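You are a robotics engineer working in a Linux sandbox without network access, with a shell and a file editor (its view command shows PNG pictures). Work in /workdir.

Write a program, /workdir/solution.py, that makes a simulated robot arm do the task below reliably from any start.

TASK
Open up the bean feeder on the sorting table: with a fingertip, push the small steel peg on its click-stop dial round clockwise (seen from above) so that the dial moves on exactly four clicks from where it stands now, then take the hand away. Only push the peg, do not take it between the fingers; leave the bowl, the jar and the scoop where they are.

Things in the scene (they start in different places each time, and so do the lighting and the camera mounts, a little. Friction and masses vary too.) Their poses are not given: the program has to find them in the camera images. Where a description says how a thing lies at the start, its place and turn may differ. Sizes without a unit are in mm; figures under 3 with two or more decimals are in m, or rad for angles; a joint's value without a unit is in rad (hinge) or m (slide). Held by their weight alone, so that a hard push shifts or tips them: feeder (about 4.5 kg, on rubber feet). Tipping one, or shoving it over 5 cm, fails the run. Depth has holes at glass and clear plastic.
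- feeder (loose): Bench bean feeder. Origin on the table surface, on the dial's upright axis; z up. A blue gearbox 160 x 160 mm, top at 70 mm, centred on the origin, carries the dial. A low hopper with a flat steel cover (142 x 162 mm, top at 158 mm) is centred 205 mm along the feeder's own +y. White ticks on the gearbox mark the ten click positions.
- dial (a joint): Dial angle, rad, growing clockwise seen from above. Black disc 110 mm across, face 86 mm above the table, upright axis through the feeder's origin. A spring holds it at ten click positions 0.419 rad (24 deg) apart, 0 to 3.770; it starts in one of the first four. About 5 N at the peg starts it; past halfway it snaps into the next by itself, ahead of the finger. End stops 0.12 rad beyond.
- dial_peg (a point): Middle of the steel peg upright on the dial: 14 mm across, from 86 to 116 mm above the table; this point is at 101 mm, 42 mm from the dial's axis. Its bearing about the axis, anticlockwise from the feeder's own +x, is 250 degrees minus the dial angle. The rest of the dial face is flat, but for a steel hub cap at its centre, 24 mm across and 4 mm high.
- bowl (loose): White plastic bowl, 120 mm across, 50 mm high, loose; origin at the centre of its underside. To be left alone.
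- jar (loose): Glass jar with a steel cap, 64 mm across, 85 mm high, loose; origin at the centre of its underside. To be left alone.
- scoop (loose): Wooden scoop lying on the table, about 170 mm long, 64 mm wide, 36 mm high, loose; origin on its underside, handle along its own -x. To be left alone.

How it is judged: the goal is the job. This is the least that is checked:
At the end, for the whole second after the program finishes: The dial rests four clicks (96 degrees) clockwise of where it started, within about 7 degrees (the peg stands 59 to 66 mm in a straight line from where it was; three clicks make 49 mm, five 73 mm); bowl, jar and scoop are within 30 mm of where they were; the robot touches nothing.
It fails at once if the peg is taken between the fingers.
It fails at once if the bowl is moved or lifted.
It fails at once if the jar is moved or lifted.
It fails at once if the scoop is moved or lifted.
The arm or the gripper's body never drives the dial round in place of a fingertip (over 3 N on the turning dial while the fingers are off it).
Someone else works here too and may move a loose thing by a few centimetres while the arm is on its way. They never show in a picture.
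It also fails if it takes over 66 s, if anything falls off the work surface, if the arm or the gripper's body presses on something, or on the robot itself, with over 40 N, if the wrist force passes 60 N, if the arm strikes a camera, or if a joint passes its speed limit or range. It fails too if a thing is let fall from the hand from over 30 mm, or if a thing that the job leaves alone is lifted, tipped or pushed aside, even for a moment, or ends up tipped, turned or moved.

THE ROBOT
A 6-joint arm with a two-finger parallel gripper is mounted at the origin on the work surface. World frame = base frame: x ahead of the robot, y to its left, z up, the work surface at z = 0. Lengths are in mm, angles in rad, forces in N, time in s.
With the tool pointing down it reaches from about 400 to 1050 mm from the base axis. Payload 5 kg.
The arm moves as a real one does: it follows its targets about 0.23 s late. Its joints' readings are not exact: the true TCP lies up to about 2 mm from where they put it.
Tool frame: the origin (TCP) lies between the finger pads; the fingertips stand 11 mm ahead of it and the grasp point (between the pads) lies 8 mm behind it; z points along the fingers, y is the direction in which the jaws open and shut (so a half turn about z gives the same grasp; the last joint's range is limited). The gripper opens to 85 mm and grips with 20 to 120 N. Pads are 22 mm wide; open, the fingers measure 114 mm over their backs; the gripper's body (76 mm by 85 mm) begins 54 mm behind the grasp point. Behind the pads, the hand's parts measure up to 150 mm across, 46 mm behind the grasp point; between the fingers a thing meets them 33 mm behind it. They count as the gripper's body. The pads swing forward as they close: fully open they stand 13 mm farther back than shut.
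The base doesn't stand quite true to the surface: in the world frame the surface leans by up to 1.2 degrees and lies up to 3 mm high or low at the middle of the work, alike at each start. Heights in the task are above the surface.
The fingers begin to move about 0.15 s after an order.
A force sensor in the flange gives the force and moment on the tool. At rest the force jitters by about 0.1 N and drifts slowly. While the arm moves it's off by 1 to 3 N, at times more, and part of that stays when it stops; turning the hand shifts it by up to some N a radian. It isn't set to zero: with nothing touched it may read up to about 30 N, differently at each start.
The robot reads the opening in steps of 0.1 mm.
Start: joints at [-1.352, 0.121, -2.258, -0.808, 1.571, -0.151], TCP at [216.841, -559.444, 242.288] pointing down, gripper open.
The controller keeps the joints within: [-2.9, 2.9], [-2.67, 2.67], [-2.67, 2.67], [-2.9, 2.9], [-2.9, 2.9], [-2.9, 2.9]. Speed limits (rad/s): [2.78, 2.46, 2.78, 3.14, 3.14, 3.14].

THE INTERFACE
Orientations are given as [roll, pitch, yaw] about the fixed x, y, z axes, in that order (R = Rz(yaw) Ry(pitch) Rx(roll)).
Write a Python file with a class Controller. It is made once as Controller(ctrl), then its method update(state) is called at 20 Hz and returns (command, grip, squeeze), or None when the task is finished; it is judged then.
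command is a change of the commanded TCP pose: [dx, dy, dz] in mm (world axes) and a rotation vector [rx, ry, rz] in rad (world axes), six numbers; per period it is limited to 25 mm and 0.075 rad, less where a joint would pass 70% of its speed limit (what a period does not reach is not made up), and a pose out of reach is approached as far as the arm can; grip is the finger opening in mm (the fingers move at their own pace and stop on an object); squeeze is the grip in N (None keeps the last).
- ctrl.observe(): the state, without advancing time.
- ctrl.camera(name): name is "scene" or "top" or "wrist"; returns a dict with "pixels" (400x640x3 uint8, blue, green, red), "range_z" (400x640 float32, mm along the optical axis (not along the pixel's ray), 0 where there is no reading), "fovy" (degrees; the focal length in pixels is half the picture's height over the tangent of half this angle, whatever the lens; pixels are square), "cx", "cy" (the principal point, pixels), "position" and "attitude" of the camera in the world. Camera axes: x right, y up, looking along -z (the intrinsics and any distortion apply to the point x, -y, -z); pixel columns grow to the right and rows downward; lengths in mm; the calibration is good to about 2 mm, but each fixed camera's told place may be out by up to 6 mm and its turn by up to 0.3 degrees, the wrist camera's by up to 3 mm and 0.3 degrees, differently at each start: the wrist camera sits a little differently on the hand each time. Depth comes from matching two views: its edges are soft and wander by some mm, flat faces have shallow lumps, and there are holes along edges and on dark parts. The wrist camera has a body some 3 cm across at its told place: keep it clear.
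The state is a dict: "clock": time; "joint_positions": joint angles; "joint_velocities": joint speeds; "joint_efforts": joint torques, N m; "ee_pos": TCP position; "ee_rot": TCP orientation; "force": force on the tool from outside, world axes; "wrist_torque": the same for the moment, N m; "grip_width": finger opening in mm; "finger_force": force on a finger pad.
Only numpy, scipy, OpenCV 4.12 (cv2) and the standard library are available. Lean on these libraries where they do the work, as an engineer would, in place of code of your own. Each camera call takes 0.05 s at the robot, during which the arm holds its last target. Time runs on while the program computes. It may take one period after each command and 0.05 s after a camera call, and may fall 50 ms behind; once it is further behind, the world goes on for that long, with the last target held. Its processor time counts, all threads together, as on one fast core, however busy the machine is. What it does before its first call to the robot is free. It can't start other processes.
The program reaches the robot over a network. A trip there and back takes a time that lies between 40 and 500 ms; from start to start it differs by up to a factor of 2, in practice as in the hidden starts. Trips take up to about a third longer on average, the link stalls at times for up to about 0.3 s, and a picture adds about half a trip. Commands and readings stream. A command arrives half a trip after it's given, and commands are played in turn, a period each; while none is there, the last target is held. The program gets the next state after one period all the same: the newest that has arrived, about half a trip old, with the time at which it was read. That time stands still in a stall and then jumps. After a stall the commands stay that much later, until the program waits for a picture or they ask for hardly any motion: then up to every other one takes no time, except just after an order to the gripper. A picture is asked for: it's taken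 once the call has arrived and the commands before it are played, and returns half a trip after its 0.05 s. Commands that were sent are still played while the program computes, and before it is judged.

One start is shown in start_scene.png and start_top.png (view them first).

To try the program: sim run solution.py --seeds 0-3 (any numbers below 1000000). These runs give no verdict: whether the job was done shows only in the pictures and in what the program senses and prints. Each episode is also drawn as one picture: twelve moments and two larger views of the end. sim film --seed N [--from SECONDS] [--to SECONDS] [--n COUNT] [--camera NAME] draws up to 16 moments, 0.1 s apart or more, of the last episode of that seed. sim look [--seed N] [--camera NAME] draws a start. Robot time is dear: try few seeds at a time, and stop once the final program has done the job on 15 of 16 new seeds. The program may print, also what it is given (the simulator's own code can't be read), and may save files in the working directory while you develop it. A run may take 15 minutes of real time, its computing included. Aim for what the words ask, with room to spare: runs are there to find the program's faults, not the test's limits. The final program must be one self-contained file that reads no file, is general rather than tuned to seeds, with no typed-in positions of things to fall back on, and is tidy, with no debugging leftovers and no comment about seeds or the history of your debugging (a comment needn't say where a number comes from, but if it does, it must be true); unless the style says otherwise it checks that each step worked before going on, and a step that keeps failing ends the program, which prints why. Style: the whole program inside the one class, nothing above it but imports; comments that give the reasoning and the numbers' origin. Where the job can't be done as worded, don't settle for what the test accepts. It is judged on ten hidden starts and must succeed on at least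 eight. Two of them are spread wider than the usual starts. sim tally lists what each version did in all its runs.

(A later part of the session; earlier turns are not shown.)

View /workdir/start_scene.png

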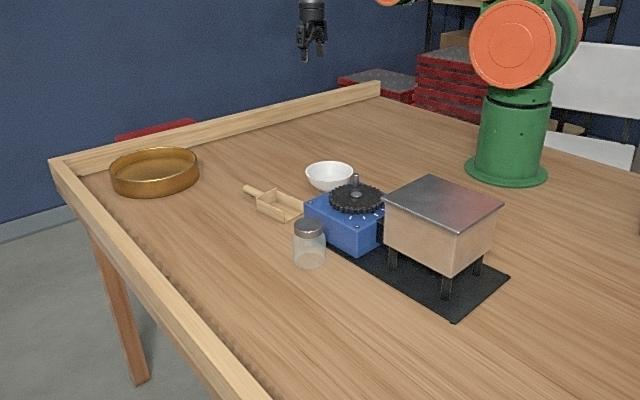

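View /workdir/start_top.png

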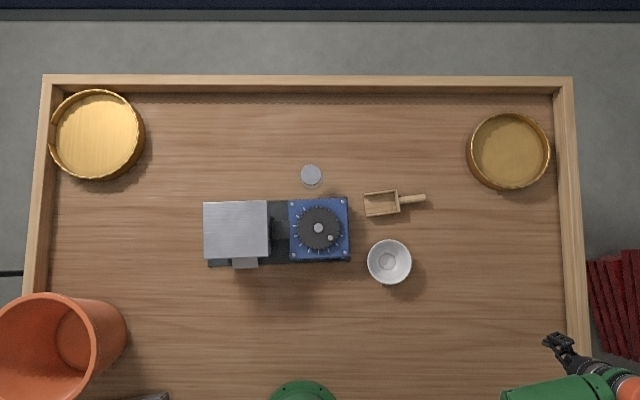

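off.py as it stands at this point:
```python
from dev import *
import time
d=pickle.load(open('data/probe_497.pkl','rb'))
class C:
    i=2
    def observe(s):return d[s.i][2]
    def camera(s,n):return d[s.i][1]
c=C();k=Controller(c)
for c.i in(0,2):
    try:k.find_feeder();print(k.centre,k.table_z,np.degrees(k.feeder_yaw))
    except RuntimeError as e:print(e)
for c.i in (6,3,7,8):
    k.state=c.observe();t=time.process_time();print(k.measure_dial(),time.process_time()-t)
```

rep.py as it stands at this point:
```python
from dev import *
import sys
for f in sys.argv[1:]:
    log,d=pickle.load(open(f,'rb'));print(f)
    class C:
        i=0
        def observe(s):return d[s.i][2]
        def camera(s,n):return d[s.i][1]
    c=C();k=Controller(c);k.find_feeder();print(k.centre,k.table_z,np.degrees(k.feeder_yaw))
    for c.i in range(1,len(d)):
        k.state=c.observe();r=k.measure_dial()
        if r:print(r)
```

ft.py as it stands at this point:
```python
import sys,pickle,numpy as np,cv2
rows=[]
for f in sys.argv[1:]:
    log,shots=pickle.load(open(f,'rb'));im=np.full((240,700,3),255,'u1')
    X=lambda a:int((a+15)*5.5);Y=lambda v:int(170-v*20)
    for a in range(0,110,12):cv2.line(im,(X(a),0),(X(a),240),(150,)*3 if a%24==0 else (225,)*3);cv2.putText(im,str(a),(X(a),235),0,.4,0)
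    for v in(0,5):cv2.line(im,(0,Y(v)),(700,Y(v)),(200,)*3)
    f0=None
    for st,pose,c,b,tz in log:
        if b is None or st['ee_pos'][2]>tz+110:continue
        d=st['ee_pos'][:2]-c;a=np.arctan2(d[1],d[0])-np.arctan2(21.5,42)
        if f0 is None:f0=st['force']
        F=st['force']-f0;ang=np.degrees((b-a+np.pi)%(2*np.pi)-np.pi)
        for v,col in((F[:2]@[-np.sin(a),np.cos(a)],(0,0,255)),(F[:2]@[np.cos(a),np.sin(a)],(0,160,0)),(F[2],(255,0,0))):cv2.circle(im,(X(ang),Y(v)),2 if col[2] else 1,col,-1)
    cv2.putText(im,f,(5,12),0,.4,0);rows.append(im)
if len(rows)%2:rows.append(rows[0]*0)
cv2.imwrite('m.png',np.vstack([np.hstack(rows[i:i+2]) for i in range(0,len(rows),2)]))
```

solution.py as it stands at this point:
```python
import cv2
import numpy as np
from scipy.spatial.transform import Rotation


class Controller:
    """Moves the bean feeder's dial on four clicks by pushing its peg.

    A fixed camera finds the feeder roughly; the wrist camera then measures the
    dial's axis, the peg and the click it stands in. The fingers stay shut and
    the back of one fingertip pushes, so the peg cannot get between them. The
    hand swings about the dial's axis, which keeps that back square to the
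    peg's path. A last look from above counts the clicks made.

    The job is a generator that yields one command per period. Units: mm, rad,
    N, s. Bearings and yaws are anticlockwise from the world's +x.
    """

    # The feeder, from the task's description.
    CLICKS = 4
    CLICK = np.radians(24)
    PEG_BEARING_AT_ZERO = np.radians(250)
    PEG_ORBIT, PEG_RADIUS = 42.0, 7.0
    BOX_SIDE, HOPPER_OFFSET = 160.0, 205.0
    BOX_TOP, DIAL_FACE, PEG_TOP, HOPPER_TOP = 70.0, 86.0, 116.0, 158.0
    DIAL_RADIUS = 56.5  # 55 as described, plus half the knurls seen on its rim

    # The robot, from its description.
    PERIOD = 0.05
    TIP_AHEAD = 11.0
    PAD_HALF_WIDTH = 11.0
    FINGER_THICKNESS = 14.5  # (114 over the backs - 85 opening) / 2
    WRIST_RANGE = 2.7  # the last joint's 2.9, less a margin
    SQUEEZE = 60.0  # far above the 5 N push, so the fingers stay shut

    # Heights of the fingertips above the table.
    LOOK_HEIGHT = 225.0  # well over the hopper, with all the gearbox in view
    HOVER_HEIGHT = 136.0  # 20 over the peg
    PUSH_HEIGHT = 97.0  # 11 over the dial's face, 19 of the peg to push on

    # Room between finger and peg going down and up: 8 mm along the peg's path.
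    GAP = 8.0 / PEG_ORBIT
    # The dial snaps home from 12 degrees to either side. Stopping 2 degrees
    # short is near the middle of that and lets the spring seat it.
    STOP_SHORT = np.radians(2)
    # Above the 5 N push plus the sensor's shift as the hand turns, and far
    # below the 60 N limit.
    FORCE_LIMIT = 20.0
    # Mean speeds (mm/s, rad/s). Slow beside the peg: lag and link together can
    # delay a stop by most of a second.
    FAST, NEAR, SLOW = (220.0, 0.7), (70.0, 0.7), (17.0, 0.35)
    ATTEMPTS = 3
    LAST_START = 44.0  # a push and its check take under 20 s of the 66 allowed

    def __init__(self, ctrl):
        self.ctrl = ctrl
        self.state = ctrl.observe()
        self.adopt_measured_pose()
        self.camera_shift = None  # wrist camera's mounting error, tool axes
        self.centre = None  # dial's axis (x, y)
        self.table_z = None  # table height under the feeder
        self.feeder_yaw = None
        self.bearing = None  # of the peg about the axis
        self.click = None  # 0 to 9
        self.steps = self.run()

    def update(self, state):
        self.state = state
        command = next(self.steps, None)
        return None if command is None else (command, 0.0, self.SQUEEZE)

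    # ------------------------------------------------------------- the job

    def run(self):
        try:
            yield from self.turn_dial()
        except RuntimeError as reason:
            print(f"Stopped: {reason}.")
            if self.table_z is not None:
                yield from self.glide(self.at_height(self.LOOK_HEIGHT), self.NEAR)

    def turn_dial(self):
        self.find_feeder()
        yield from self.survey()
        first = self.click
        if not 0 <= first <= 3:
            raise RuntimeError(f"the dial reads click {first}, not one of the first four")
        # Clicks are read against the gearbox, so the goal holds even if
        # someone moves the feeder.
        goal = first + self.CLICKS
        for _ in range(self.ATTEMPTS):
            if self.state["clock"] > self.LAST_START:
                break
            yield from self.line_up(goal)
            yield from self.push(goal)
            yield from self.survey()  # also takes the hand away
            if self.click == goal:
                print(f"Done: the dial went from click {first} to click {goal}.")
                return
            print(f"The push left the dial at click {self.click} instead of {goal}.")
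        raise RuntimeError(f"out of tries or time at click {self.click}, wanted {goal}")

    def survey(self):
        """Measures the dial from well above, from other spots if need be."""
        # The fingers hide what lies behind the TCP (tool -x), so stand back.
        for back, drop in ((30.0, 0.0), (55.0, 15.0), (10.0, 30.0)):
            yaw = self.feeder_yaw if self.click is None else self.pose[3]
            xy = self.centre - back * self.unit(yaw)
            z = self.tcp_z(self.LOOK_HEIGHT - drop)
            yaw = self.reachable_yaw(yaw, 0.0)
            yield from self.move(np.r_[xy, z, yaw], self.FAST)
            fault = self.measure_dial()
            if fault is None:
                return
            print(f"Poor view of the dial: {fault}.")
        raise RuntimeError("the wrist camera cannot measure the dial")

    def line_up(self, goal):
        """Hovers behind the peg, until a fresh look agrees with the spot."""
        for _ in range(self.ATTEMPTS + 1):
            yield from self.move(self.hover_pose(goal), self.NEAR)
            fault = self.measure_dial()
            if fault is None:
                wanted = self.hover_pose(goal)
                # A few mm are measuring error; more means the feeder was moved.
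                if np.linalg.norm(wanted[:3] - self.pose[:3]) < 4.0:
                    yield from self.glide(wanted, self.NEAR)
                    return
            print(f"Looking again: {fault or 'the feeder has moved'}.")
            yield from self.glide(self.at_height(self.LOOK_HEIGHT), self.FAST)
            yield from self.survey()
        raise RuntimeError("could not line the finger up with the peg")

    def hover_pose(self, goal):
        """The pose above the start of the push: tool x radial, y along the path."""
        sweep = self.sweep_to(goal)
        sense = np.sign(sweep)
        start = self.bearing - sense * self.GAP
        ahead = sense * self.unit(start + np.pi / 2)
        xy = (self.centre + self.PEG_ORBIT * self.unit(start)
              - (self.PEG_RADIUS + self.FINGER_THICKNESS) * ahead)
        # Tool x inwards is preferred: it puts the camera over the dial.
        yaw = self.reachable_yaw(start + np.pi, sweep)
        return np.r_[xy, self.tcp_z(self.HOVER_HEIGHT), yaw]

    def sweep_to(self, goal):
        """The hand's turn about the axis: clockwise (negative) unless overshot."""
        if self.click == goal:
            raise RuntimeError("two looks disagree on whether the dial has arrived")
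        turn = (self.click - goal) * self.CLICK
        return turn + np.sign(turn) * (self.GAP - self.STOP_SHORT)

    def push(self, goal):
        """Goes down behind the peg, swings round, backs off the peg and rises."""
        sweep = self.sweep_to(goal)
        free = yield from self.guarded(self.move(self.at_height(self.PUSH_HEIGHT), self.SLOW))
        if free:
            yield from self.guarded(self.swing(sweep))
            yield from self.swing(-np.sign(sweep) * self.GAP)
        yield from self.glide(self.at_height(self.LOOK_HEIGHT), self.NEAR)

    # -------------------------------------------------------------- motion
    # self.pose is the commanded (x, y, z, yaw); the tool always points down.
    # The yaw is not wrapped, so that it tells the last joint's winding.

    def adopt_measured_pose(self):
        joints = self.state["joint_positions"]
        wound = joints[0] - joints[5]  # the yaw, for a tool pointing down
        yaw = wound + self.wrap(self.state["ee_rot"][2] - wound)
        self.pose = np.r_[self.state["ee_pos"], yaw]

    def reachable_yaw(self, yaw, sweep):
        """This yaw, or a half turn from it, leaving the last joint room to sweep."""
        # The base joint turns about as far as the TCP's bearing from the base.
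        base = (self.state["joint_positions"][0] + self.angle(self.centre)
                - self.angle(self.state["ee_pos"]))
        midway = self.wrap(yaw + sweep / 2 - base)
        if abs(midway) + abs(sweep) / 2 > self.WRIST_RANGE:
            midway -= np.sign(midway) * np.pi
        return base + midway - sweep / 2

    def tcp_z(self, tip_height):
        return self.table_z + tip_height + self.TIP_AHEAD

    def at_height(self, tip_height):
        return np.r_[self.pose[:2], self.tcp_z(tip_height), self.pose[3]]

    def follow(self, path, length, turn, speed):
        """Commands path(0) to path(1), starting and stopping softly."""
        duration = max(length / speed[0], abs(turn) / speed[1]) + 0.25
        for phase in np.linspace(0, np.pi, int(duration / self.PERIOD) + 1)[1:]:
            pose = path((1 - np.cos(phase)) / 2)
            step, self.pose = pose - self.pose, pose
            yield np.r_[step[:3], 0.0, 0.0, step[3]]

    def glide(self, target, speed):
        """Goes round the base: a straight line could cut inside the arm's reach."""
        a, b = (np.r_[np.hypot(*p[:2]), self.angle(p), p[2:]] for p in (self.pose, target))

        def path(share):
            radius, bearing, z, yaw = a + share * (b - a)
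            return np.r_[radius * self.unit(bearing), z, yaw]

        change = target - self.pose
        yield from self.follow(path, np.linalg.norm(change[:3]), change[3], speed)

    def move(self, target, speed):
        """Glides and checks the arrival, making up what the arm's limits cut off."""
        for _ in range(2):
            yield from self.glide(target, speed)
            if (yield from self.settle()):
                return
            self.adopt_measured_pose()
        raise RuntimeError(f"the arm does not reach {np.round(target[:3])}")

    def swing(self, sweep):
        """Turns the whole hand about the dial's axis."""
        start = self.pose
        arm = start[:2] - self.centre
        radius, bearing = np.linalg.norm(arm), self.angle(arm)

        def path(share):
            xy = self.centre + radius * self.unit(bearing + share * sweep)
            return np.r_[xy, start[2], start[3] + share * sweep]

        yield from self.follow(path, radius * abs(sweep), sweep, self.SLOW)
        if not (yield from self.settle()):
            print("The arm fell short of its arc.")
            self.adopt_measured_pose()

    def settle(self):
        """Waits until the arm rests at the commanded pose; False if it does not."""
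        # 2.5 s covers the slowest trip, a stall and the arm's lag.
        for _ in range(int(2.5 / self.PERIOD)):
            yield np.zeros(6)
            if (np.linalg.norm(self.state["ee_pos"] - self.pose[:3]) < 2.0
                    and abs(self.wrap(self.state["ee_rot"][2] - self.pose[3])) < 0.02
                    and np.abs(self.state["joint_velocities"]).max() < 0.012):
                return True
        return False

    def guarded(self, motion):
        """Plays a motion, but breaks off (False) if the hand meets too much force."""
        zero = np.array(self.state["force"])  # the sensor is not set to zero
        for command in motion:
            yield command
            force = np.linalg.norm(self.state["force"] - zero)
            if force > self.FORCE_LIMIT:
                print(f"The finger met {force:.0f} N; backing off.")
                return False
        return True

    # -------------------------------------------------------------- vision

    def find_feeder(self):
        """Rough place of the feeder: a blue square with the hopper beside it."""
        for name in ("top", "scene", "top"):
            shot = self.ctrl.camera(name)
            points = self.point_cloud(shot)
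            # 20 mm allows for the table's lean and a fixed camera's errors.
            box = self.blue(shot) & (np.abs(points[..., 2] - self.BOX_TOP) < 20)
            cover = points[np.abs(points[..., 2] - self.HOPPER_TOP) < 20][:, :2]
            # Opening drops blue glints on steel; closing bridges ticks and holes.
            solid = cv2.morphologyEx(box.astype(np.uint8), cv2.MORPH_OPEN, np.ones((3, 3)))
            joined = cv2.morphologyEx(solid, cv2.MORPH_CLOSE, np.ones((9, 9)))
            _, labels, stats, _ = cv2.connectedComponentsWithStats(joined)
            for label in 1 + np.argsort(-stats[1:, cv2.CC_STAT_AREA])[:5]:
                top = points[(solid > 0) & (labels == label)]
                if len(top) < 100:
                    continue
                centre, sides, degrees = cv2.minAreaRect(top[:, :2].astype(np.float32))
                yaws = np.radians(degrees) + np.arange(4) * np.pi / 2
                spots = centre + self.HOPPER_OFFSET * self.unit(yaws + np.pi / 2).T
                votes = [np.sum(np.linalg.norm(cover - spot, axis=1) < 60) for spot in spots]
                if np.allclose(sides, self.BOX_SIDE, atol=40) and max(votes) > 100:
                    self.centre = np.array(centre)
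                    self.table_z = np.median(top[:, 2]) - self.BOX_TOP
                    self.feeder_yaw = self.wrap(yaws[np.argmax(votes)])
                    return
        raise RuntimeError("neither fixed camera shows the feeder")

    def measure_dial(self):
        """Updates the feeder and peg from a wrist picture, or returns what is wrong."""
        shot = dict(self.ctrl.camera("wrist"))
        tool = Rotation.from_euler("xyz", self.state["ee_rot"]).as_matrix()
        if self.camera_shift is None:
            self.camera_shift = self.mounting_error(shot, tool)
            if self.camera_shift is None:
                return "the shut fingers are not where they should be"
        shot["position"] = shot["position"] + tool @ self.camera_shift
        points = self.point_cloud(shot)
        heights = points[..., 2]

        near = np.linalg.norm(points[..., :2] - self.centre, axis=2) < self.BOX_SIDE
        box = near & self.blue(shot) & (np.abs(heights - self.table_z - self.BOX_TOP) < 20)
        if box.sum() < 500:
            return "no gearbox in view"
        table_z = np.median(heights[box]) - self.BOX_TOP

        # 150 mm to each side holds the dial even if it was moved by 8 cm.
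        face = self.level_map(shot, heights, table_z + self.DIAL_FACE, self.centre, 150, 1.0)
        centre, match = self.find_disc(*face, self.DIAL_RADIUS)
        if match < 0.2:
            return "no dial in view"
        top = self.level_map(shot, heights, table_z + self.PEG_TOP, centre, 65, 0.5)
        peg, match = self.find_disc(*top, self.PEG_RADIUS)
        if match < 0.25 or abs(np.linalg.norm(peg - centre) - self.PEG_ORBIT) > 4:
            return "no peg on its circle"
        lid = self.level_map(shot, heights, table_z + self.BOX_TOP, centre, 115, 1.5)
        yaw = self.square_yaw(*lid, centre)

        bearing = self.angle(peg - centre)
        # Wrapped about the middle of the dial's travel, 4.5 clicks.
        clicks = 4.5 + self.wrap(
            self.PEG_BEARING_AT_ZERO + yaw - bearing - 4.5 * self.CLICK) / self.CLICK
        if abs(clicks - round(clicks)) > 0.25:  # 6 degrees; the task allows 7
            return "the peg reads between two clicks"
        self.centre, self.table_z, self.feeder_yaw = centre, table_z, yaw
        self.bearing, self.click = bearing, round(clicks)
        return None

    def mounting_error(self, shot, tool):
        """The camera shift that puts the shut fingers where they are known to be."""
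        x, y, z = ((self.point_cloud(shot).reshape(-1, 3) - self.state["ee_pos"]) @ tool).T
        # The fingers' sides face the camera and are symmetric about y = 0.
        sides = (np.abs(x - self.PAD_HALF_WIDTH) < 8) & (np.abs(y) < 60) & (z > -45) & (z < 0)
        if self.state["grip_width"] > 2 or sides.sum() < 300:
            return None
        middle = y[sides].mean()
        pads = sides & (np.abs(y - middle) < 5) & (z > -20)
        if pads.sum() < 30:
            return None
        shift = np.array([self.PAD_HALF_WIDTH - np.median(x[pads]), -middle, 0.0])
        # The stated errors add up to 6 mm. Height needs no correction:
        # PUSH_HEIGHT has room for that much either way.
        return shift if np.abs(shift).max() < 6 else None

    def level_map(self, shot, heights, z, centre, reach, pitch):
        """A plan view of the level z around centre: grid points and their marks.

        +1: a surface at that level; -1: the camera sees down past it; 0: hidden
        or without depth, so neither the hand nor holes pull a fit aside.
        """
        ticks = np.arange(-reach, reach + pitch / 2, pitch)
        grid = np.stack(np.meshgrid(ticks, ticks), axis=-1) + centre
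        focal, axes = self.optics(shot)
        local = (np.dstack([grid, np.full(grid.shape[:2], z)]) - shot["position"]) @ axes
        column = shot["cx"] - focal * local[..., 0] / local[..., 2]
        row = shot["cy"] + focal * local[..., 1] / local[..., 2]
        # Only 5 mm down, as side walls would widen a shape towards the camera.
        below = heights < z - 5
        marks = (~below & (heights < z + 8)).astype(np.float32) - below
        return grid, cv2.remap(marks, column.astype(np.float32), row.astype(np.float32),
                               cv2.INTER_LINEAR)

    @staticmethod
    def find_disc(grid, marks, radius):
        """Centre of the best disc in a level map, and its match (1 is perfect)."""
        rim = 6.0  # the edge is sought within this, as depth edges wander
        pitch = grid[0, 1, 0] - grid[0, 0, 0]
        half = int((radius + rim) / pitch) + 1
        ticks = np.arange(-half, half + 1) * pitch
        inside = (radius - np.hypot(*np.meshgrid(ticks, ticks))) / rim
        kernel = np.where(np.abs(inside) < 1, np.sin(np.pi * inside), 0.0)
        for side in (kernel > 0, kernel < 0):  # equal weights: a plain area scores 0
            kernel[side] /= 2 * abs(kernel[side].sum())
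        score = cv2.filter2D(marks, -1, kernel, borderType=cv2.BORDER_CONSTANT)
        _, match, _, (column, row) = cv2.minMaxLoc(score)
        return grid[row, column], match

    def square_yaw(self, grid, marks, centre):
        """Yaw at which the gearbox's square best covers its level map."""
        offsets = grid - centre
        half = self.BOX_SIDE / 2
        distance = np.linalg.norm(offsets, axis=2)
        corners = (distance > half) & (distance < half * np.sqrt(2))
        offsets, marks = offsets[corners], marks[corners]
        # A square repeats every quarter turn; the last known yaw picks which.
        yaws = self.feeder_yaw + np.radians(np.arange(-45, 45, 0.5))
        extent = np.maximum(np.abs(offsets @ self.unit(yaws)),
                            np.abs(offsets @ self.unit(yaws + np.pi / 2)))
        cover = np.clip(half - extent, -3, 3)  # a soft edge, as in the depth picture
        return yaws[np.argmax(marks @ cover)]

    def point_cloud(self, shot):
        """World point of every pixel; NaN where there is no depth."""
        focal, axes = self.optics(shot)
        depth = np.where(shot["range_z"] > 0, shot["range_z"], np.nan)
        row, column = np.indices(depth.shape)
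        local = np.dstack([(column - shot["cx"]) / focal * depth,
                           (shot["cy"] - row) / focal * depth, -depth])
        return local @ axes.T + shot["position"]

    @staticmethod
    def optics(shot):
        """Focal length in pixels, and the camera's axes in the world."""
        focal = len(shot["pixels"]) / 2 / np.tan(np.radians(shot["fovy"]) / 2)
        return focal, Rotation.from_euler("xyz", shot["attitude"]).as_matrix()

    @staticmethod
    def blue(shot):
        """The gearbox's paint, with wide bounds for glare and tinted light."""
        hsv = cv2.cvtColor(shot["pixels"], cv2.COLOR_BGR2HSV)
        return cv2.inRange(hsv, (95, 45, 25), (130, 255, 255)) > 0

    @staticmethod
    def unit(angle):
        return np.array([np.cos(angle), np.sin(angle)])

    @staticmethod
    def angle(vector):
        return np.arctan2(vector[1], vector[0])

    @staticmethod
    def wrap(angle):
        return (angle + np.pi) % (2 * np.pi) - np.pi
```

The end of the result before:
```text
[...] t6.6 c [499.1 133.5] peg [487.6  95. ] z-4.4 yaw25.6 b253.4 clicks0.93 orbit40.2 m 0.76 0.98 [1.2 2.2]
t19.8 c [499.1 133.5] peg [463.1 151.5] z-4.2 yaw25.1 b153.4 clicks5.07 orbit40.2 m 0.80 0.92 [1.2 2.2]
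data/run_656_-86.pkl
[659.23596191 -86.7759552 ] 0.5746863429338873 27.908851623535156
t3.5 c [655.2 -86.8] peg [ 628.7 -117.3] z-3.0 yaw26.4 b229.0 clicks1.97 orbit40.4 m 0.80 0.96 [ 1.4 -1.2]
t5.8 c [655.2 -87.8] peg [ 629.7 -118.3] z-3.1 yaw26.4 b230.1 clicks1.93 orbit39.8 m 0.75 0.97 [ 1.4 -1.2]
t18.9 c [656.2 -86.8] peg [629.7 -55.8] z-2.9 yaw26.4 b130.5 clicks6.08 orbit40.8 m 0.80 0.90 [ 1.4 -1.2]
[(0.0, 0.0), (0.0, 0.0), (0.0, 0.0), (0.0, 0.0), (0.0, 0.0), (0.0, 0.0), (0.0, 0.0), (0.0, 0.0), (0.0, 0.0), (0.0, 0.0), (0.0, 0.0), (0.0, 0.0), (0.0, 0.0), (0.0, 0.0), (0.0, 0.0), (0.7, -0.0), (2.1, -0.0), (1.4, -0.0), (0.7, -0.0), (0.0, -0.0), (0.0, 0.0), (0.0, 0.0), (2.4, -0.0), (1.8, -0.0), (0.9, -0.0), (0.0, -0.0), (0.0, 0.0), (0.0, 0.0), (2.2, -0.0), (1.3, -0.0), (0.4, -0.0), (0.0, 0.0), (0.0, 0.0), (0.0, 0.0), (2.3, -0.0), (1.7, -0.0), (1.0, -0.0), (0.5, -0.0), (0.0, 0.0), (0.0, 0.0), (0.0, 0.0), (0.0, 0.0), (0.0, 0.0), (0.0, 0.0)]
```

```bash
cd /workdir; python3 - <<'E'
s=open('solution.py').read()
s=s.replace("# Opening drops blue glints on steel; closing bridges ticks and holes.","# Eroding drops the smeared depth at edges; closing bridges ticks and holes.")
s=s.replace("cv2.morphologyEx(box.astype(np.uint8), cv2.MORPH_OPEN, np.ones((3, 3)))","cv2.erode(box.astype(np.uint8), np.ones((3, 3)))").replace("np.ones((9, 9))","np.ones((31, 31))").replace("closing bridges ticks and holes","closing bridges the dial")
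s=s.replace("self.PEG_ORBIT) > 4:","self.PEG_ORBIT) > 5:")
open('solution.py','w').write(s)
E
cat solution.py tail.txt > dev.py; python3 off.py | head -3;python3 rep.py data/run* | grep '^\['; sim run dev.py --seeds 2-6
```

```text
[513.81781006 144.54234314] -8.801222815811172 26.662841796875007
[493.65808105 140.89840698] -2.7632236903236844 25.41633033752442
t9.4 c [499.7 133.9] peg [487.7  95.4] z-4.5 yaw24.9 b252.7 clicks0.93 orbit40.3 m 0.73 0.96 [1.2 2. ]
[493.3447876  142.01364136] -3.266132245546487 26.01268196105956
[657.06695557 -86.64993286] 0.7820182012370651 27.68541526794435
seed 2: ran (20.86 s)
  peaks (forces smoothed over 0.04 s; joint_speed as a share of its limit): {'wrist_N': 5.03, 'joint_speed': 0.22}
  printed:
    t3.8 c [530.4  49.1] peg [490.4  50.6] z-4.2 yaw-24.0 b177.9 clicks2.01 orbit40.0 m 0.73 0.85 [ 2.3 -1.2]
    t6.2 c [530.4  48.1] peg [490.4  50.1] z-4.5 yaw-24.5 b177.1 clicks2.02 orbit40.0 m 0.75 0.97 [ 2.3 -1.2]
    t19.4 c [530.4  48.1] peg [537.4  88.6] z-3.9 yaw-24.5 b80.2 clicks6.05 orbit41.1 m 0.80 0.85 [ 2.3 -1.2]
    Done: the dial went from click 2 to click 6.
    data/run_530_48.pkl
seed 3: ran (21.69 s, 0.05 s of it while the program computed)
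  peaks (forces smoothed over 0.04 s; joint_speed as a share of its limit): {'wrist_N': 5.05, 'joint_speed': 0.32}
  printed:
    t4.3 c [652.  124.3] peg [649.5  83.8] z-3.8 yaw14.6 b266.5 clicks-0.08 orbit40.6 m 0.80 0.96 [-0.4  0.7]
    t7.3 c [653.  125.3] peg [650.5  84.8] z-4.2 yaw14.6 b266.5 clicks-0.08 orbit40.6 m 0.75 0.97 [-0.4  0.7]
    t20.2 c [652.  125.3] peg [612.  133.3] z-3.9 yaw15.1 b168.7 clicks4.02 orbit40.8 m 0.79 0.91 [-0.4  0.7]
    Done: the dial went from click 0 to click 4.
    data/run_651_125.pkl
seed 4: ran (20.83 s)
  peaks (forces smoothed over 0.04 s; joint_speed as a share of its limit): {'wrist_N': 4.98, 'joint_speed': 0.21}
  printed:
    t3.8 c [594.1  12.9] peg [554.1  14.4] z-4.9 yaw-24.7 b177.9 clicks1.98 orbit40.0 m 0.78 0.94 [-0.8  0.1]
    t6.2 c [595.1  11.9] peg [555.6  13.4] z-5.5 yaw-24.7 b177.8 clicks1.98 orbit39.5 m 0.74 0.96 [-0.8  0.1]
    t19.4 c [595.1  12.9] peg [602.1  52.4] z-4.6 yaw-25.2 b80.0 clicks6.04 orbit40.1 m 0.78 0.91 [-0.8  0.1]
    Done: the dial went from click 2 to click 6.
    data/run_595_12.pkl
seed 5: ran (21.09 s)
  peaks (forces smoothed over 0.04 s; joint_speed as a share of its limit): {'wrist_N': 5.28, 'joint_speed': 0.32}
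  printed:
    t3.8 c [630.8 -23.6] peg [609.8 -57.6] z-4.0 yaw-13.4 b238.3 clicks-0.07 orbit40.0 m 0.82 0.96 [-2.4 -0.4]
    t6.7 c [631.8 -23.6] peg [610.3 -57.1] z-4.6 yaw-13.4 b237.3 clicks-0.03 orbit39.8 m 0.75 0.96 [-2.4 -0.4]
    t19.7 c [630.8 -23.6] peg [600.8   2.4] z-4.0 yaw-13.4 b139.1 clicks4.07 orbit39.7 m 0.78 0.90 [-2.4 -0.4]
    Done: the dial went from click 0 to click 4.
    data/run_630_-23.pkl
seed 6: ran (12.96 s)
  peaks (forces smoothed over 0.04 s; joint_speed as a share of its limit): {'wrist_N': 0.8, 'joint_speed': 0.2}
  printed:
    t3.0 c [ 463.4 -106.9] peg [424.4 -99.9] z1.7 yaw-7.9 b169.8 clicks3.01 orbit39.6 m 0.80 0.92 [ 0.1 -1.5]
    Stopped: the arm does not reach [ 422. -129.  149.].
    data/run_463_-106.pkl
seed 2 drawn, picture: /workdir/pics/film_8_2.png
seed 3 drawn, picture: /workdir/pics/film_8_3.png
seed 4 drawn, picture: /workdir/pics/film_8_4.png
seed 5 drawn, picture: /workdir/pics/film_8_5.png
seed 6 drawn, picture: /workdir/pics/film_8_6.png
5 run
```

```bash
cd /workdir; cat > kin.py <<'E'
import pickle,numpy as np,glob
np.set_printoptions(precision=3,suppress=True,linewidth=150)
l,_=pickle.load(open('data/run_463_-106.pkl','rb'))
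for x in l[60::15]:print(x[0]['joint_positions'],x[0]['ee_pos'],x[0]['ee_rot'],x[1])
S=[x[0] for f in glob.glob('data/run*') for x in pickle.load(open(f,'rb'))[0]]
q=np.array([s['joint_positions'] for s in S]);p=np.array([s['ee_pos'] for s in S])
r=p[:,0]*np.cos(q[:,0])+p[:,1]*np.sin(q[:,0]);lat=-p[:,0]*np.sin(q[:,0])+p[:,1]*np.cos(q[:,0]);print(lat.mean(),lat.std())
a=q[:,1];b=a-q[:,2];c=b+q[:,3];print(c.mean(),c.std())
A=np.c_[np.sin(a),np.cos(a),np.sin(b),np.cos(b),c-np.pi/2,np.ones(len(a))]
for y in(r,p[:,2]):
    k=np.linalg.lstsq(A,y)[0];print(k,(A@k-y).std())
E
python3 kin.py
```

View /workdir/pics/film_8_6.png

View /workdir/pics/film_8_2.png

```text
[-0.446 -0.291 -2.626 -0.763  1.571 -0.316] [ 432.714 -106.854  240.667] [-3.141  0.    -0.131] [ 432.447 -106.556  238.424   -0.126]
[-0.462 -0.192 -2.662 -0.898  1.571 -0.376] [ 429.731 -113.334  212.823] [-3.141  0.001 -0.086] [ 426.262 -119.849  185.575   -0.044]
[-0.492  0.072 -2.67  -1.159  1.569 -0.493] [ 435.053 -130.99   159.034] [-3.137  0.012  0.001] [ 421.699 -128.966  148.65     0.013]
[-0.496  0.104 -2.67  -1.195  1.569 -0.508] [ 436.264 -133.74   154.272] [-3.14   0.008  0.013] [ 421.699 -128.966  148.65     0.013]
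[-0.496  0.104 -2.67  -1.195  1.568 -0.509] [ 436.164 -133.714  154.037] [-3.14   0.008  0.013] [ 421.699 -128.966  148.65     0.013]
[-0.496  0.104 -2.67  -1.195  1.568 -0.508] [ 436.146 -133.706  154.027] [-3.14   0.008  0.013] [ 421.699 -128.966  148.65     0.013]
[-0.496  0.108 -2.67  -1.194  1.568 -0.508] [ 435.297 -133.45   152.29 ] [-3.138  0.013  0.013] [ 421.699 -128.966  148.65     0.013]
[-0.495  0.11  -2.67  -1.192  1.567 -0.508] [ 434.383 -132.897  150.513] [-3.136  0.017  0.013] [ 421.699 -128.966  148.65     0.013]
[-0.495  0.11  -2.67  -1.192  1.567 -0.508] [ 434.401 -132.84   150.507] [-3.136  0.017  0.013] [ 421.699 -128.966  148.65     0.013]
[-0.495  0.11  -2.67  -1.192  1.567 -0.508] [ 434.394 -132.834  150.504] [-3.136  0.017  0.013] [ 421.699 -128.966  148.65     0.013]
[-0.495  0.067 -2.67  -1.142  1.567 -0.508] [ 431.927 -131.504  157.243] [-3.133  0.023  0.013] [ 434.409 -132.846  182.428    0.013]
[-0.495 -0.198 -2.652 -0.837  1.567 -0.508] [ 418.942 -124.499  205.23 ] [-3.123  0.042  0.013] [ 434.409 -132.846  236.632    0.013]
90.25683823892282 0.16466189748914573
1.5717656371005957 0.004603496812079228
[ 415.644    0.134  413.35    -0.192 -224.625  257.209] 0.007929805127856557
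[  -0.012  415.511   -0.071  413.44  -253.894  128.833] 0.007003549555976078
```

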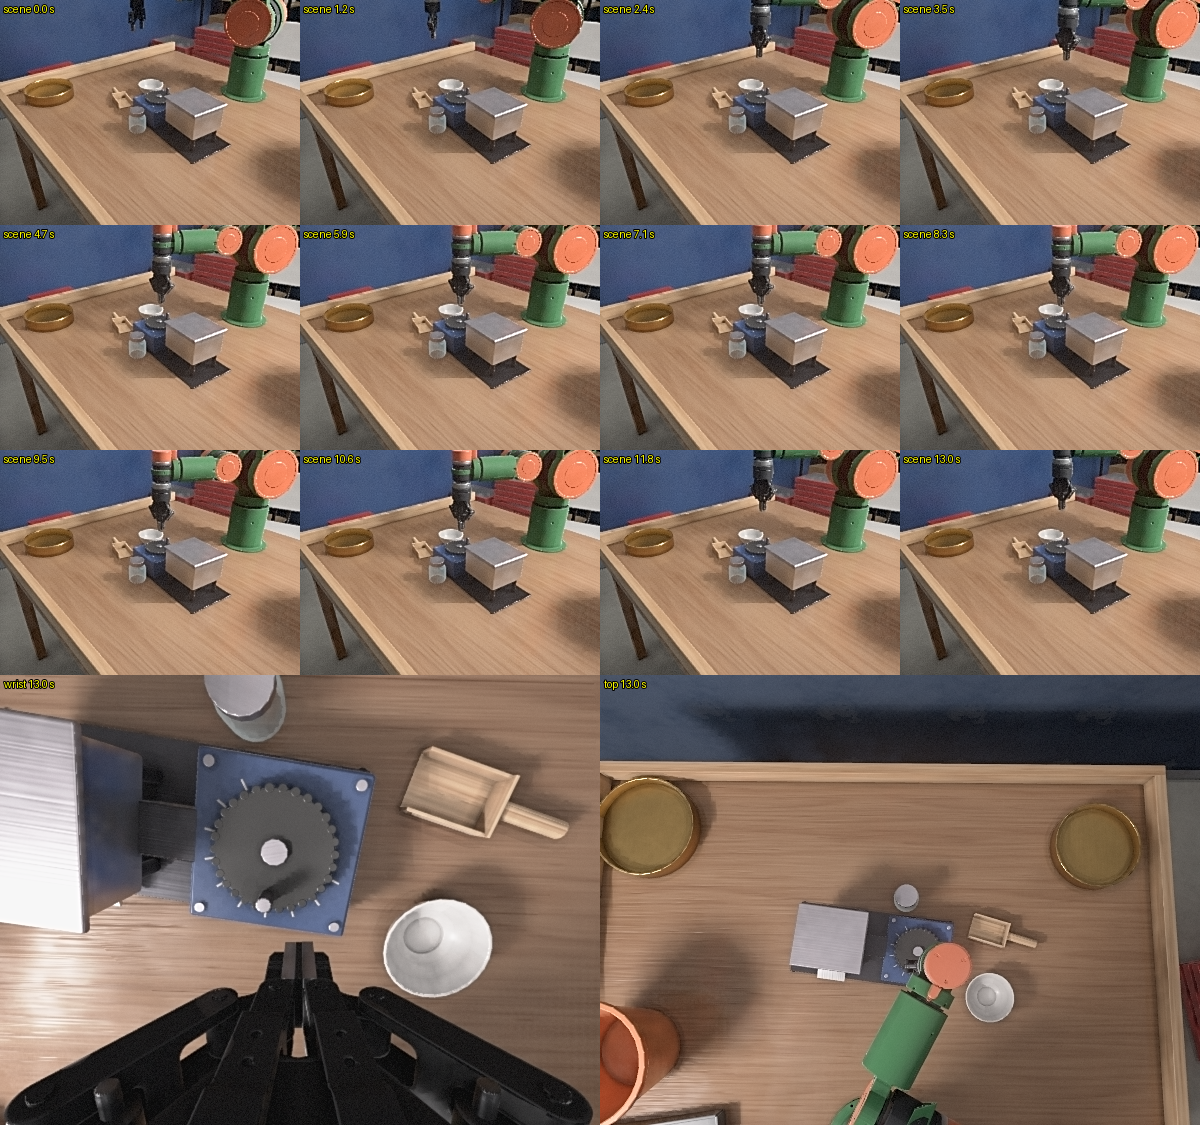

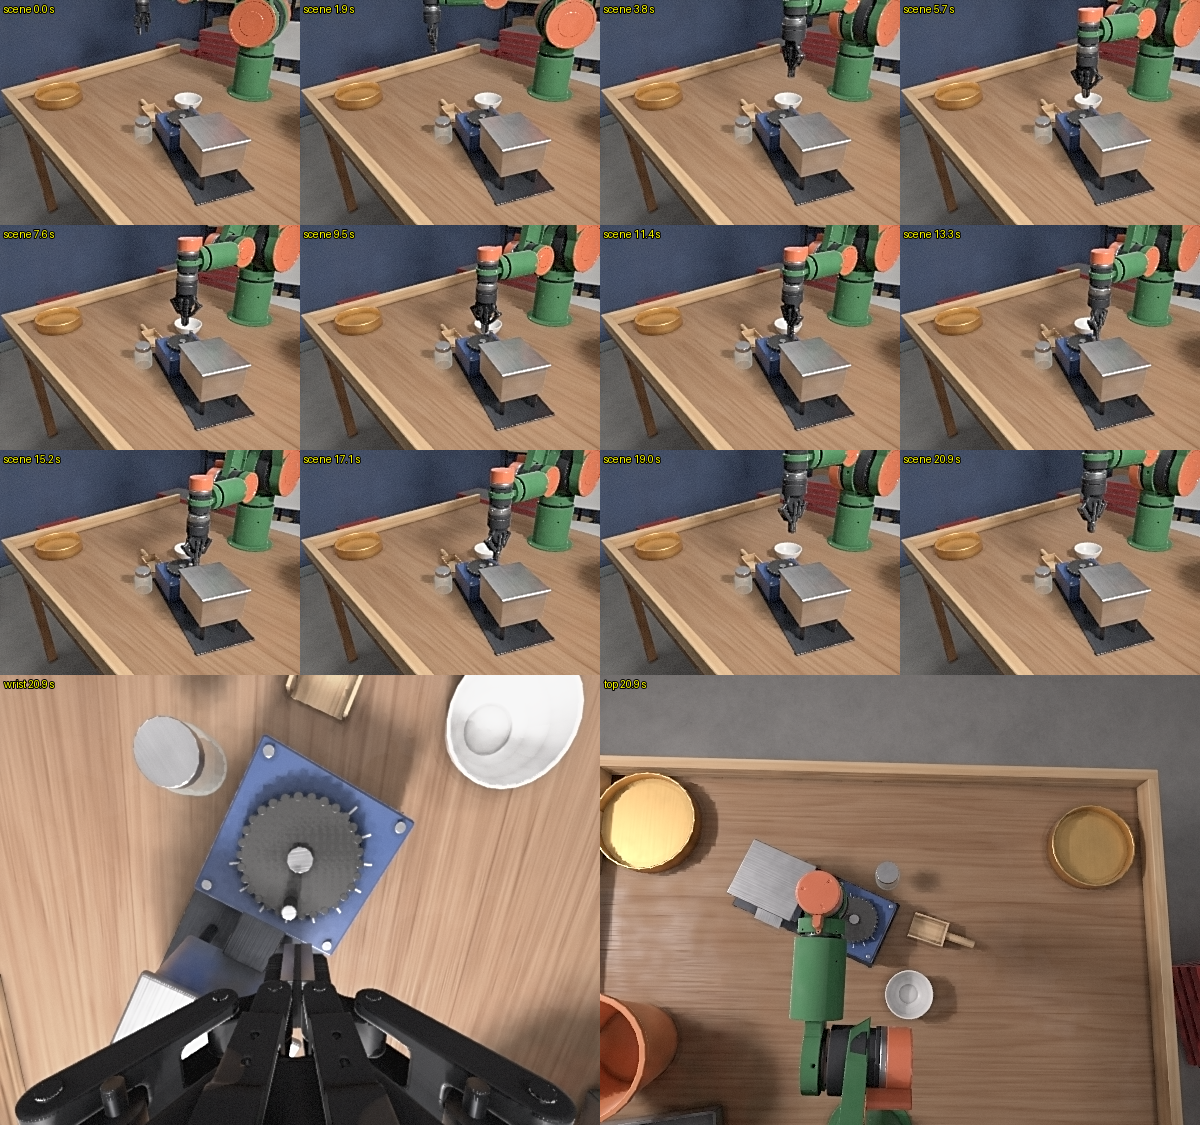

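```bash
cd /workdir; python3 - <<'E'
s=open('solution.py').read()
def rep(a,b):
    global s
    assert s.count(a)==1,a
    s=s.replace(a,b)
rep("""
    # Heights of the fingertips""","""
    # The arm in its own upright plane as (out, up), fitted to its joint and TCP
    # readings. The TCP lies SIDE_OFFSET to the left of that plane.
    SHOULDER = (3.0, 353.5)
    WRIST_TO_TCP = (254.0, -225.0)  # from joint 4, with the tool pointing down
    SIDE_OFFSET = 90.3
    # Shoulder to joint 4 with the two 415 mm links folded to 2.63 (limit 2.67).
    LEAST_SPAN = 210.0
    MOST_LEAN = 0.45  # lowers a corner of the fingertips by 6 mm

    # Heights of the fingertips""")
rep("""    # self.pose is the commanded (x, y, z, yaw); the tool always points down.
    # The yaw is not wrapped, so that it tells the last joint's winding.
""","""    # self.pose is the commanded (x, y, z, yaw), self.attitude the commanded
    # orientation. The yaw is not wrapped, so it tells the last joint's winding.
""")
rep("""        wound = joints[0] - joints[5]  # the yaw, for a tool pointing down
        yaw = wound + self.wrap(self.state["ee_rot"][2] - wound)
        self.pose = np.r_[self.state["ee_pos"], yaw]
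""","""        self.pose = np.r_[self.state["ee_pos"], joints[0] - joints[5]]
        self.attitude = self.measured_attitude()

    def measured_attitude(self):
        return Rotation.from_euler("xyz", self.state["ee_rot"])

    def base_angle(self, point):
        \"\"\"The first joint's angle with the TCP over this point.\"\"\"
        return self.angle(point) - np.arcsin(self.SIDE_OFFSET / np.hypot(*point[:2]))

    def attitude_at(self, pose):
        \"\"\"Straight down, or leaning just enough to keep the elbow off its limit.

        At the dial's height the elbow runs out of range 460 mm from the base.
        Pointing the fingers back towards the base moves the wrist outwards.
        \"\"\"
        base = self.base_angle(pose)
        leans = np.linspace(0, self.MOST_LEAN, 16)
        # In the arm's plane, as complex numbers out + i up.
        tcp = complex(pose[:2] @ self.unit(base), pose[2])
        wrists = tcp - complex(*self.WRIST_TO_TCP) * np.exp(-1j * leans)
        lean = np.interp(self.LEAST_SPAN, np.abs(wrists - complex(*self.SHOULDER)), leans)
        return (Rotation.from_rotvec(lean * np.r_[self.unit(base + np.pi / 2), 0])
                * Rotation.from_euler("xyz", [np.pi, 0, pose[3]]))
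""")
rep("""        # The base joint turns about as far as the TCP's bearing from the base.
        base = (self.state["joint_positions"][0] + self.angle(self.centre)
                - self.angle(self.state["ee_pos"]))
""","""        base = self.base_angle(self.centre)
""")
rep("""        for phase in np.linspace(0, np.pi, int(duration / self.PERIOD) + 1)[1:]:
            pose = path((1 - np.cos(phase)) / 2)
            step, self.pose = pose - self.pose, pose
            yield np.r_[step[:3], 0.0, 0.0, step[3]]
""","""        # A tilt left in an adopted pose is taken out along the way.
        tilt = (self.attitude * self.attitude_at(self.pose).inv()).as_rotvec()
        for phase in np.linspace(0, np.pi, int(duration / self.PERIOD) + 1)[1:]:
            share = (1 - np.cos(phase)) / 2
            pose = path(share)
            attitude = Rotation.from_rotvec((1 - share) * tilt) * self.attitude_at(pose)
            command = np.r_[(pose - self.pose)[:3], (attitude * self.attitude.inv()).as_rotvec()]
            self.pose, self.attitude = pose, attitude
            yield command
""")
rep("""abs(self.wrap(self.state["ee_rot"][2] - self.pose[3])) < 0.02""","""(self.measured_attitude() * self.attitude.inv()).magnitude() < 0.02""")
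rep("""tool = Rotation.from_euler("xyz", self.state["ee_rot"]).as_matrix()""","tool = self.measured_attitude().as_matrix()")
open('solution.py','w').write(s)
E
sed -i "s/;print(n);/;print(n,'qmax',np.abs([x[0]['joint_positions'] for x in s.log]).max(0).round(2));/" tail.txt
cat solution.py tail.txt > dev.py; sim run dev.py --seeds 6
for s in $(seq 10 49); do echo $s $(sim look --seed $s --camera top); done > looks.txt
python3 - <<'E'
import cv2,numpy as np
T=[]
for l in open('looks.txt'):
    s,_,f=l.split()[:3];i=cv2.resize(cv2.imread(f)[60:,80:560],(240,170),interpolation=cv2.INTER_AREA);cv2.putText(i,s,(5,20),0,.7,(255,255,255),2);T.append(i)
cv2.imwrite('m.png',np.vstack([np.hstack(T[i:i+8]) for i in range(0,40,8)]))
E
```

View /workdir/m.png

```text
seed 6: ran (19.82 s)
  peaks (forces smoothed over 0.04 s; joint_speed as a share of its limit): {'wrist_N': 4.72, 'joint_speed': 0.2}
  printed:
    t3.0 c [ 463.4 -106.9] peg [424.4 -99.9] z1.7 yaw-7.9 b169.8 clicks3.01 orbit39.6 m 0.79 0.92 [ 0.1 -1.4]
    t5.1 c [ 464.4 -108.9] peg [ 425.4 -101.4] z1.4 yaw-7.9 b169.1 clicks3.04 orbit39.7 m 0.77 0.94 [ 0.1 -1.4]
    t18.4 c [ 465.4 -107.9] peg [477.4 -69.4] z1.8 yaw-7.9 b72.7 clicks7.06 orbit40.3 m 0.80 0.85 [ 0.1 -1.4]
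    Done: the dial went from click 3 to click 7.
    data/run_465_-107.pkl qmax [1.35 0.29 2.63 1.25 1.57 1.49]
seed 6 drawn, picture: /workdir/pics/film_9_6.png
1 run
```

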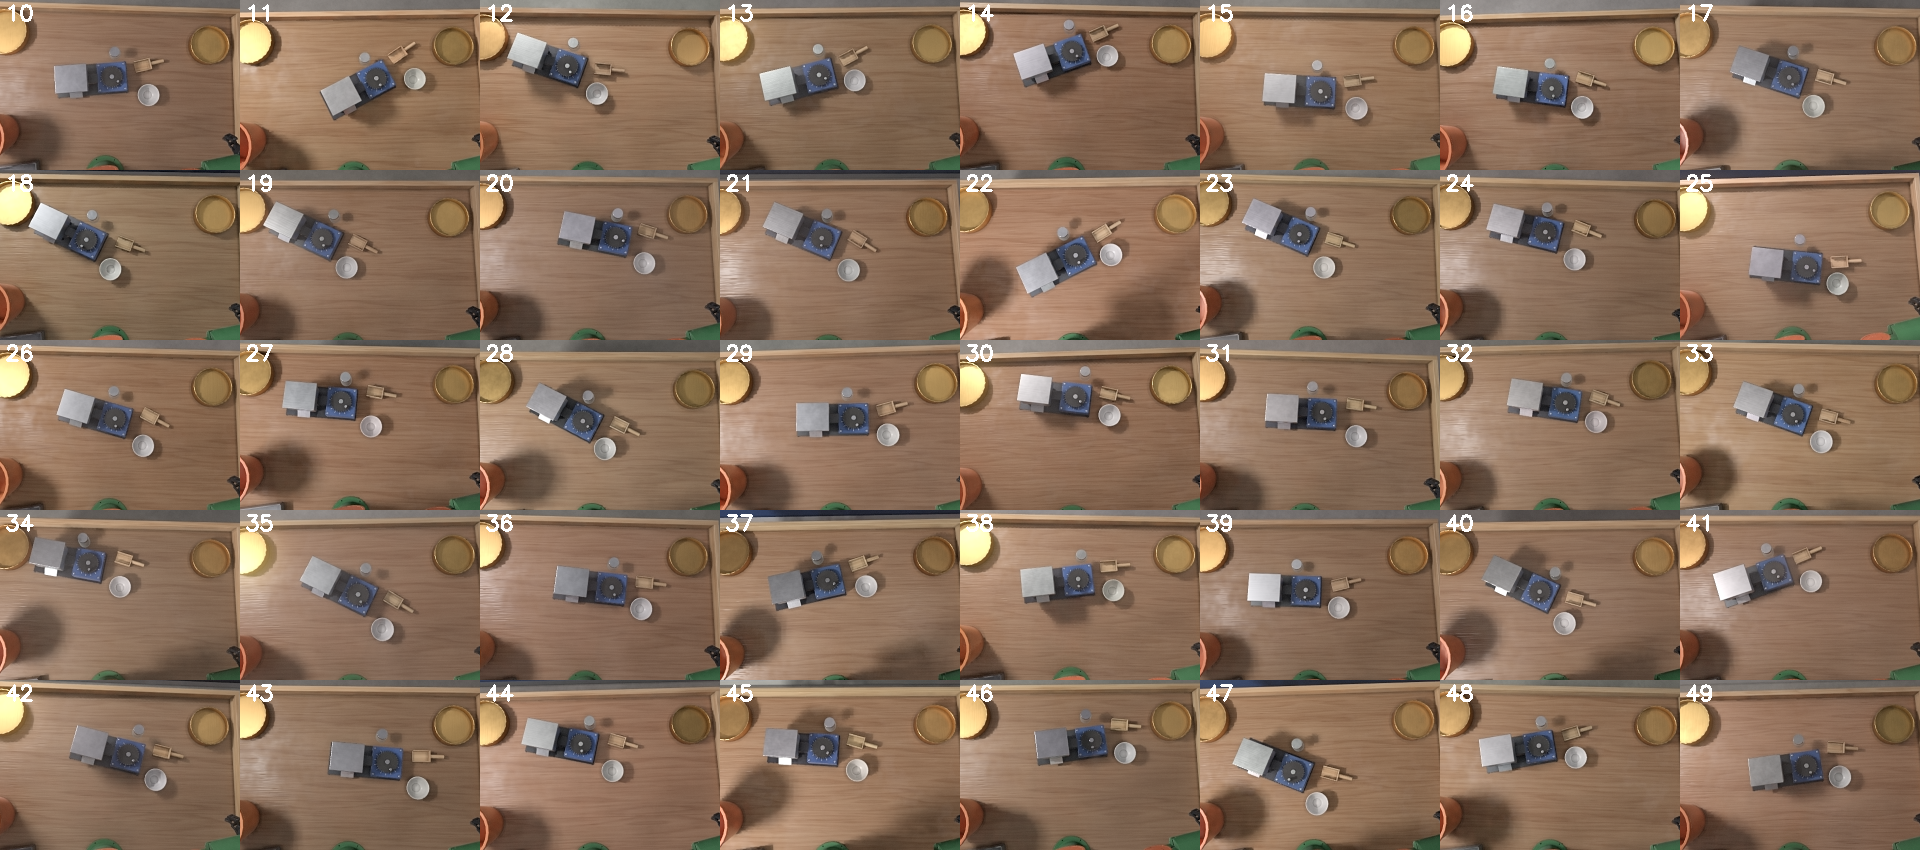

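```bash
cd /workdir; (cat dev.py; echo "Controller.LEAST_SPAN=260.") > t1.py
(cat dev.py; cat <<'E'
B2=Controller
class Controller(B2):
    n=0;m=0
    def find_feeder(s):
        B2.find_feeder(s); s.centre=s.centre+[40,-30]; s.feeder_yaw+=.2
    def line_up(s,g):
        s.n+=1
        if s.n==1: s.centre=s.centre+[25,25]
        s.STOP_SHORT=np.radians(26 if s.n==1 else 2)
        yield from B2.line_up(s,g)
E
) > t2.py
(cat dev.py; cat <<'E'
B2=Controller
class Controller(B2):
    n=0;WRIST_RANGE=1.6
    def line_up(s,g):
        s.n+=1
        s.STOP_SHORT=np.radians(-22 if s.n==1 else 2)
        yield from B2.line_up(s,g)
E
) > t3.py
sim run t1.py --seeds 47; sim run t2.py --seeds 25; sim run t3.py --seeds 11; python3 ft.py $(ls -t data/run*|head -4)
```

View /workdir/m.png

```text
seed 47: ran (20.78 s)
  peaks (forces smoothed over 0.04 s; joint_speed as a share of its limit): {'wrist_N': 5.47, 'joint_speed': 0.23}
  printed:
    t4.0 c [468.9  92. ] peg [433.4 111.5] z-6.1 yaw-23.7 b151.2 clicks3.13 orbit40.5 m 0.79 0.89 [-0.6  1.4]
    t6.1 c [469.9  92. ] peg [434.9 110. ] z-5.8 yaw-23.2 b152.8 clicks3.08 orbit39.4 m 0.78 0.92 [-0.6  1.4]
    t19.3 c [468.9  94. ] peg [490.4 129.5] z-5.9 yaw-23.7 b58.8 clicks6.98 orbit41.5 m 0.78 0.89 [-0.6  1.4]
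    Done: the dial went from click 3 to click 7.
    data/run_468_94.pkl qmax [1.35 0.3  2.51 1.1  1.57 2.22]
seed 47 drawn, picture: /workdir/pics/film_10_47.png
1 run
seed 25: ran (35.35 s)
  peaks (forces smoothed over 0.04 s; joint_speed as a share of its limit): {'wrist_N': 5.39, 'joint_speed': 0.32}
  printed:
    t3.0 c [431.4 -86. ] peg [ 413.4 -122.5] z0.9 yaw-8.8 b243.7 clicks-0.11 orbit40.7 m 0.78 0.89 [1.1 2.3]
    t5.7 c [430.4 -86. ] peg [ 413.4 -120. ] z0.2 yaw-8.3 b243.4 clicks-0.07 orbit38.0 m 0.67 0.76 [1.1 2.3]
    Looking again: the feeder has moved.
    t7.6 c [429.4 -87. ] peg [ 411.4 -121.5] z1.0 yaw-8.3 b242.4 clicks-0.03 orbit38.9 m 0.80 0.93 [1.1 2.3]
    t9.8 c [430.4 -87. ] peg [ 412.9 -123. ] z0.3 yaw-8.3 b244.1 clicks-0.10 orbit40.0 m 0.76 0.97 [1.1 2.3]
    t21.9 c [430.4 -87. ] peg [391.4 -79. ] z1.0 yaw-8.3 b168.4 clicks3.05 orbit39.8 m 0.79 0.90 [1.1 2.3]
    The push left the dial at click 3 instead of 4.
    t23.9 c [430.4 -88. ] peg [391.9 -80.5] z0.6 yaw-8.8 b169.0 clicks3.01 orbit39.2 m 0.78 0.92 [1.1 2.3]
    t33.9 c [430.4 -87. ] peg [397.9 -63.5] z1.1 yaw-8.3 b144.1 clicks4.06 orbit40.1 m 0.81 0.90 [1.1 2.3]
    Done: the dial went from click 0 to click 4.
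    data/run_430_-86.pkl qmax [1.35 0.46 2.63 1.27 1.57 1.8 ]
seed 25 drawn, picture: /workdir/pics/film_11_25.png
1 run
seed 11: ran (33.18 s)
  peaks (forces smoothed over 0.04 s; joint_speed as a share of its limit): {'wrist_N': 5.11, 'joint_speed': 0.19}
  printed:
    t3.2 c [ 553.  -127.8] peg [ 516.5 -144.3] z-2.3 yaw26.9 b204.3 clicks3.02 orbit40.1 m 0.79 0.96 [ 2.4 -0.4]
    t5.4 c [ 554.  -127.8] peg [ 517.5 -144.3] z-2.7 yaw26.4 b204.3 clicks3.00 orbit40.1 m 0.75 0.96 [ 2.4 -0.4]
    t19.9 c [ 552.  -126.8] peg [557.  -86.3] z-2.0 yaw26.9 b83.0 clicks8.08 orbit40.8 m 0.79 0.96 [ 2.4 -0.4]
    The push left the dial at click 8 instead of 7.
    t22.1 c [ 552.  -126.8] peg [557.  -86.3] z-2.0 yaw26.4 b83.0 clicks8.06 orbit40.8 m 0.74 0.94 [ 2.4 -0.4]
    t31.7 c [ 552.  -126.8] peg [539.5 -88.8] z-2.0 yaw26.4 b108.2 clicks7.01 orbit40.0 m 0.78 0.97 [ 2.4 -0.4]
    Done: the dial went from click 3 to click 7.
    data/run_551_-126.pkl qmax [1.35 0.48 2.51 1.35 1.57 1.57]
seed 11 drawn, picture: /workdir/pics/film_12_11.png
1 run
```

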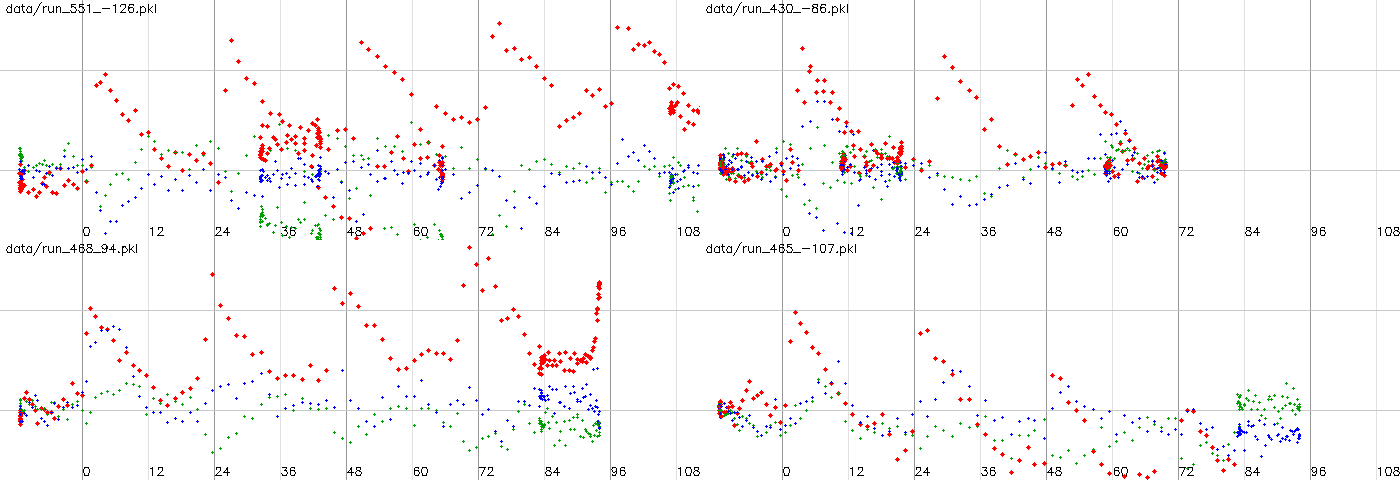

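```bash
cd /workdir; (cat dev.py; cat <<'E'
B2=Controller
class Controller(B2):
    n=0
    def line_up(s,g):
        s.n+=1
        s.FORCE_LIMIT,s.WRIST_RANGE=(3.5,1.9) if s.n==1 else (20,1.5)
        yield from B2.line_up(s,g)
        s.WRIST_RANGE=2.7
E
) > t4.py; python3 - <<'E'
import numpy as np
# last-joint demand for extreme feeder placements
for x,y,yaw,k in[(430,-170,38,0),(430,170,-38,3),(700,170,-38,3),(469,92,-24,3)]:
    base=np.degrees(np.arctan2(y,x)-np.arcsin(90.3/np.hypot(x,y)));b=250+yaw-24*k
    print(np.radians([b+11-180-base,b-94-180-base]).round(2))
E
```

```text
[2.65 0.82]
[-0.69 -2.52]
[-0.62 -2.45]
[-0.27 -2.1 ]
```

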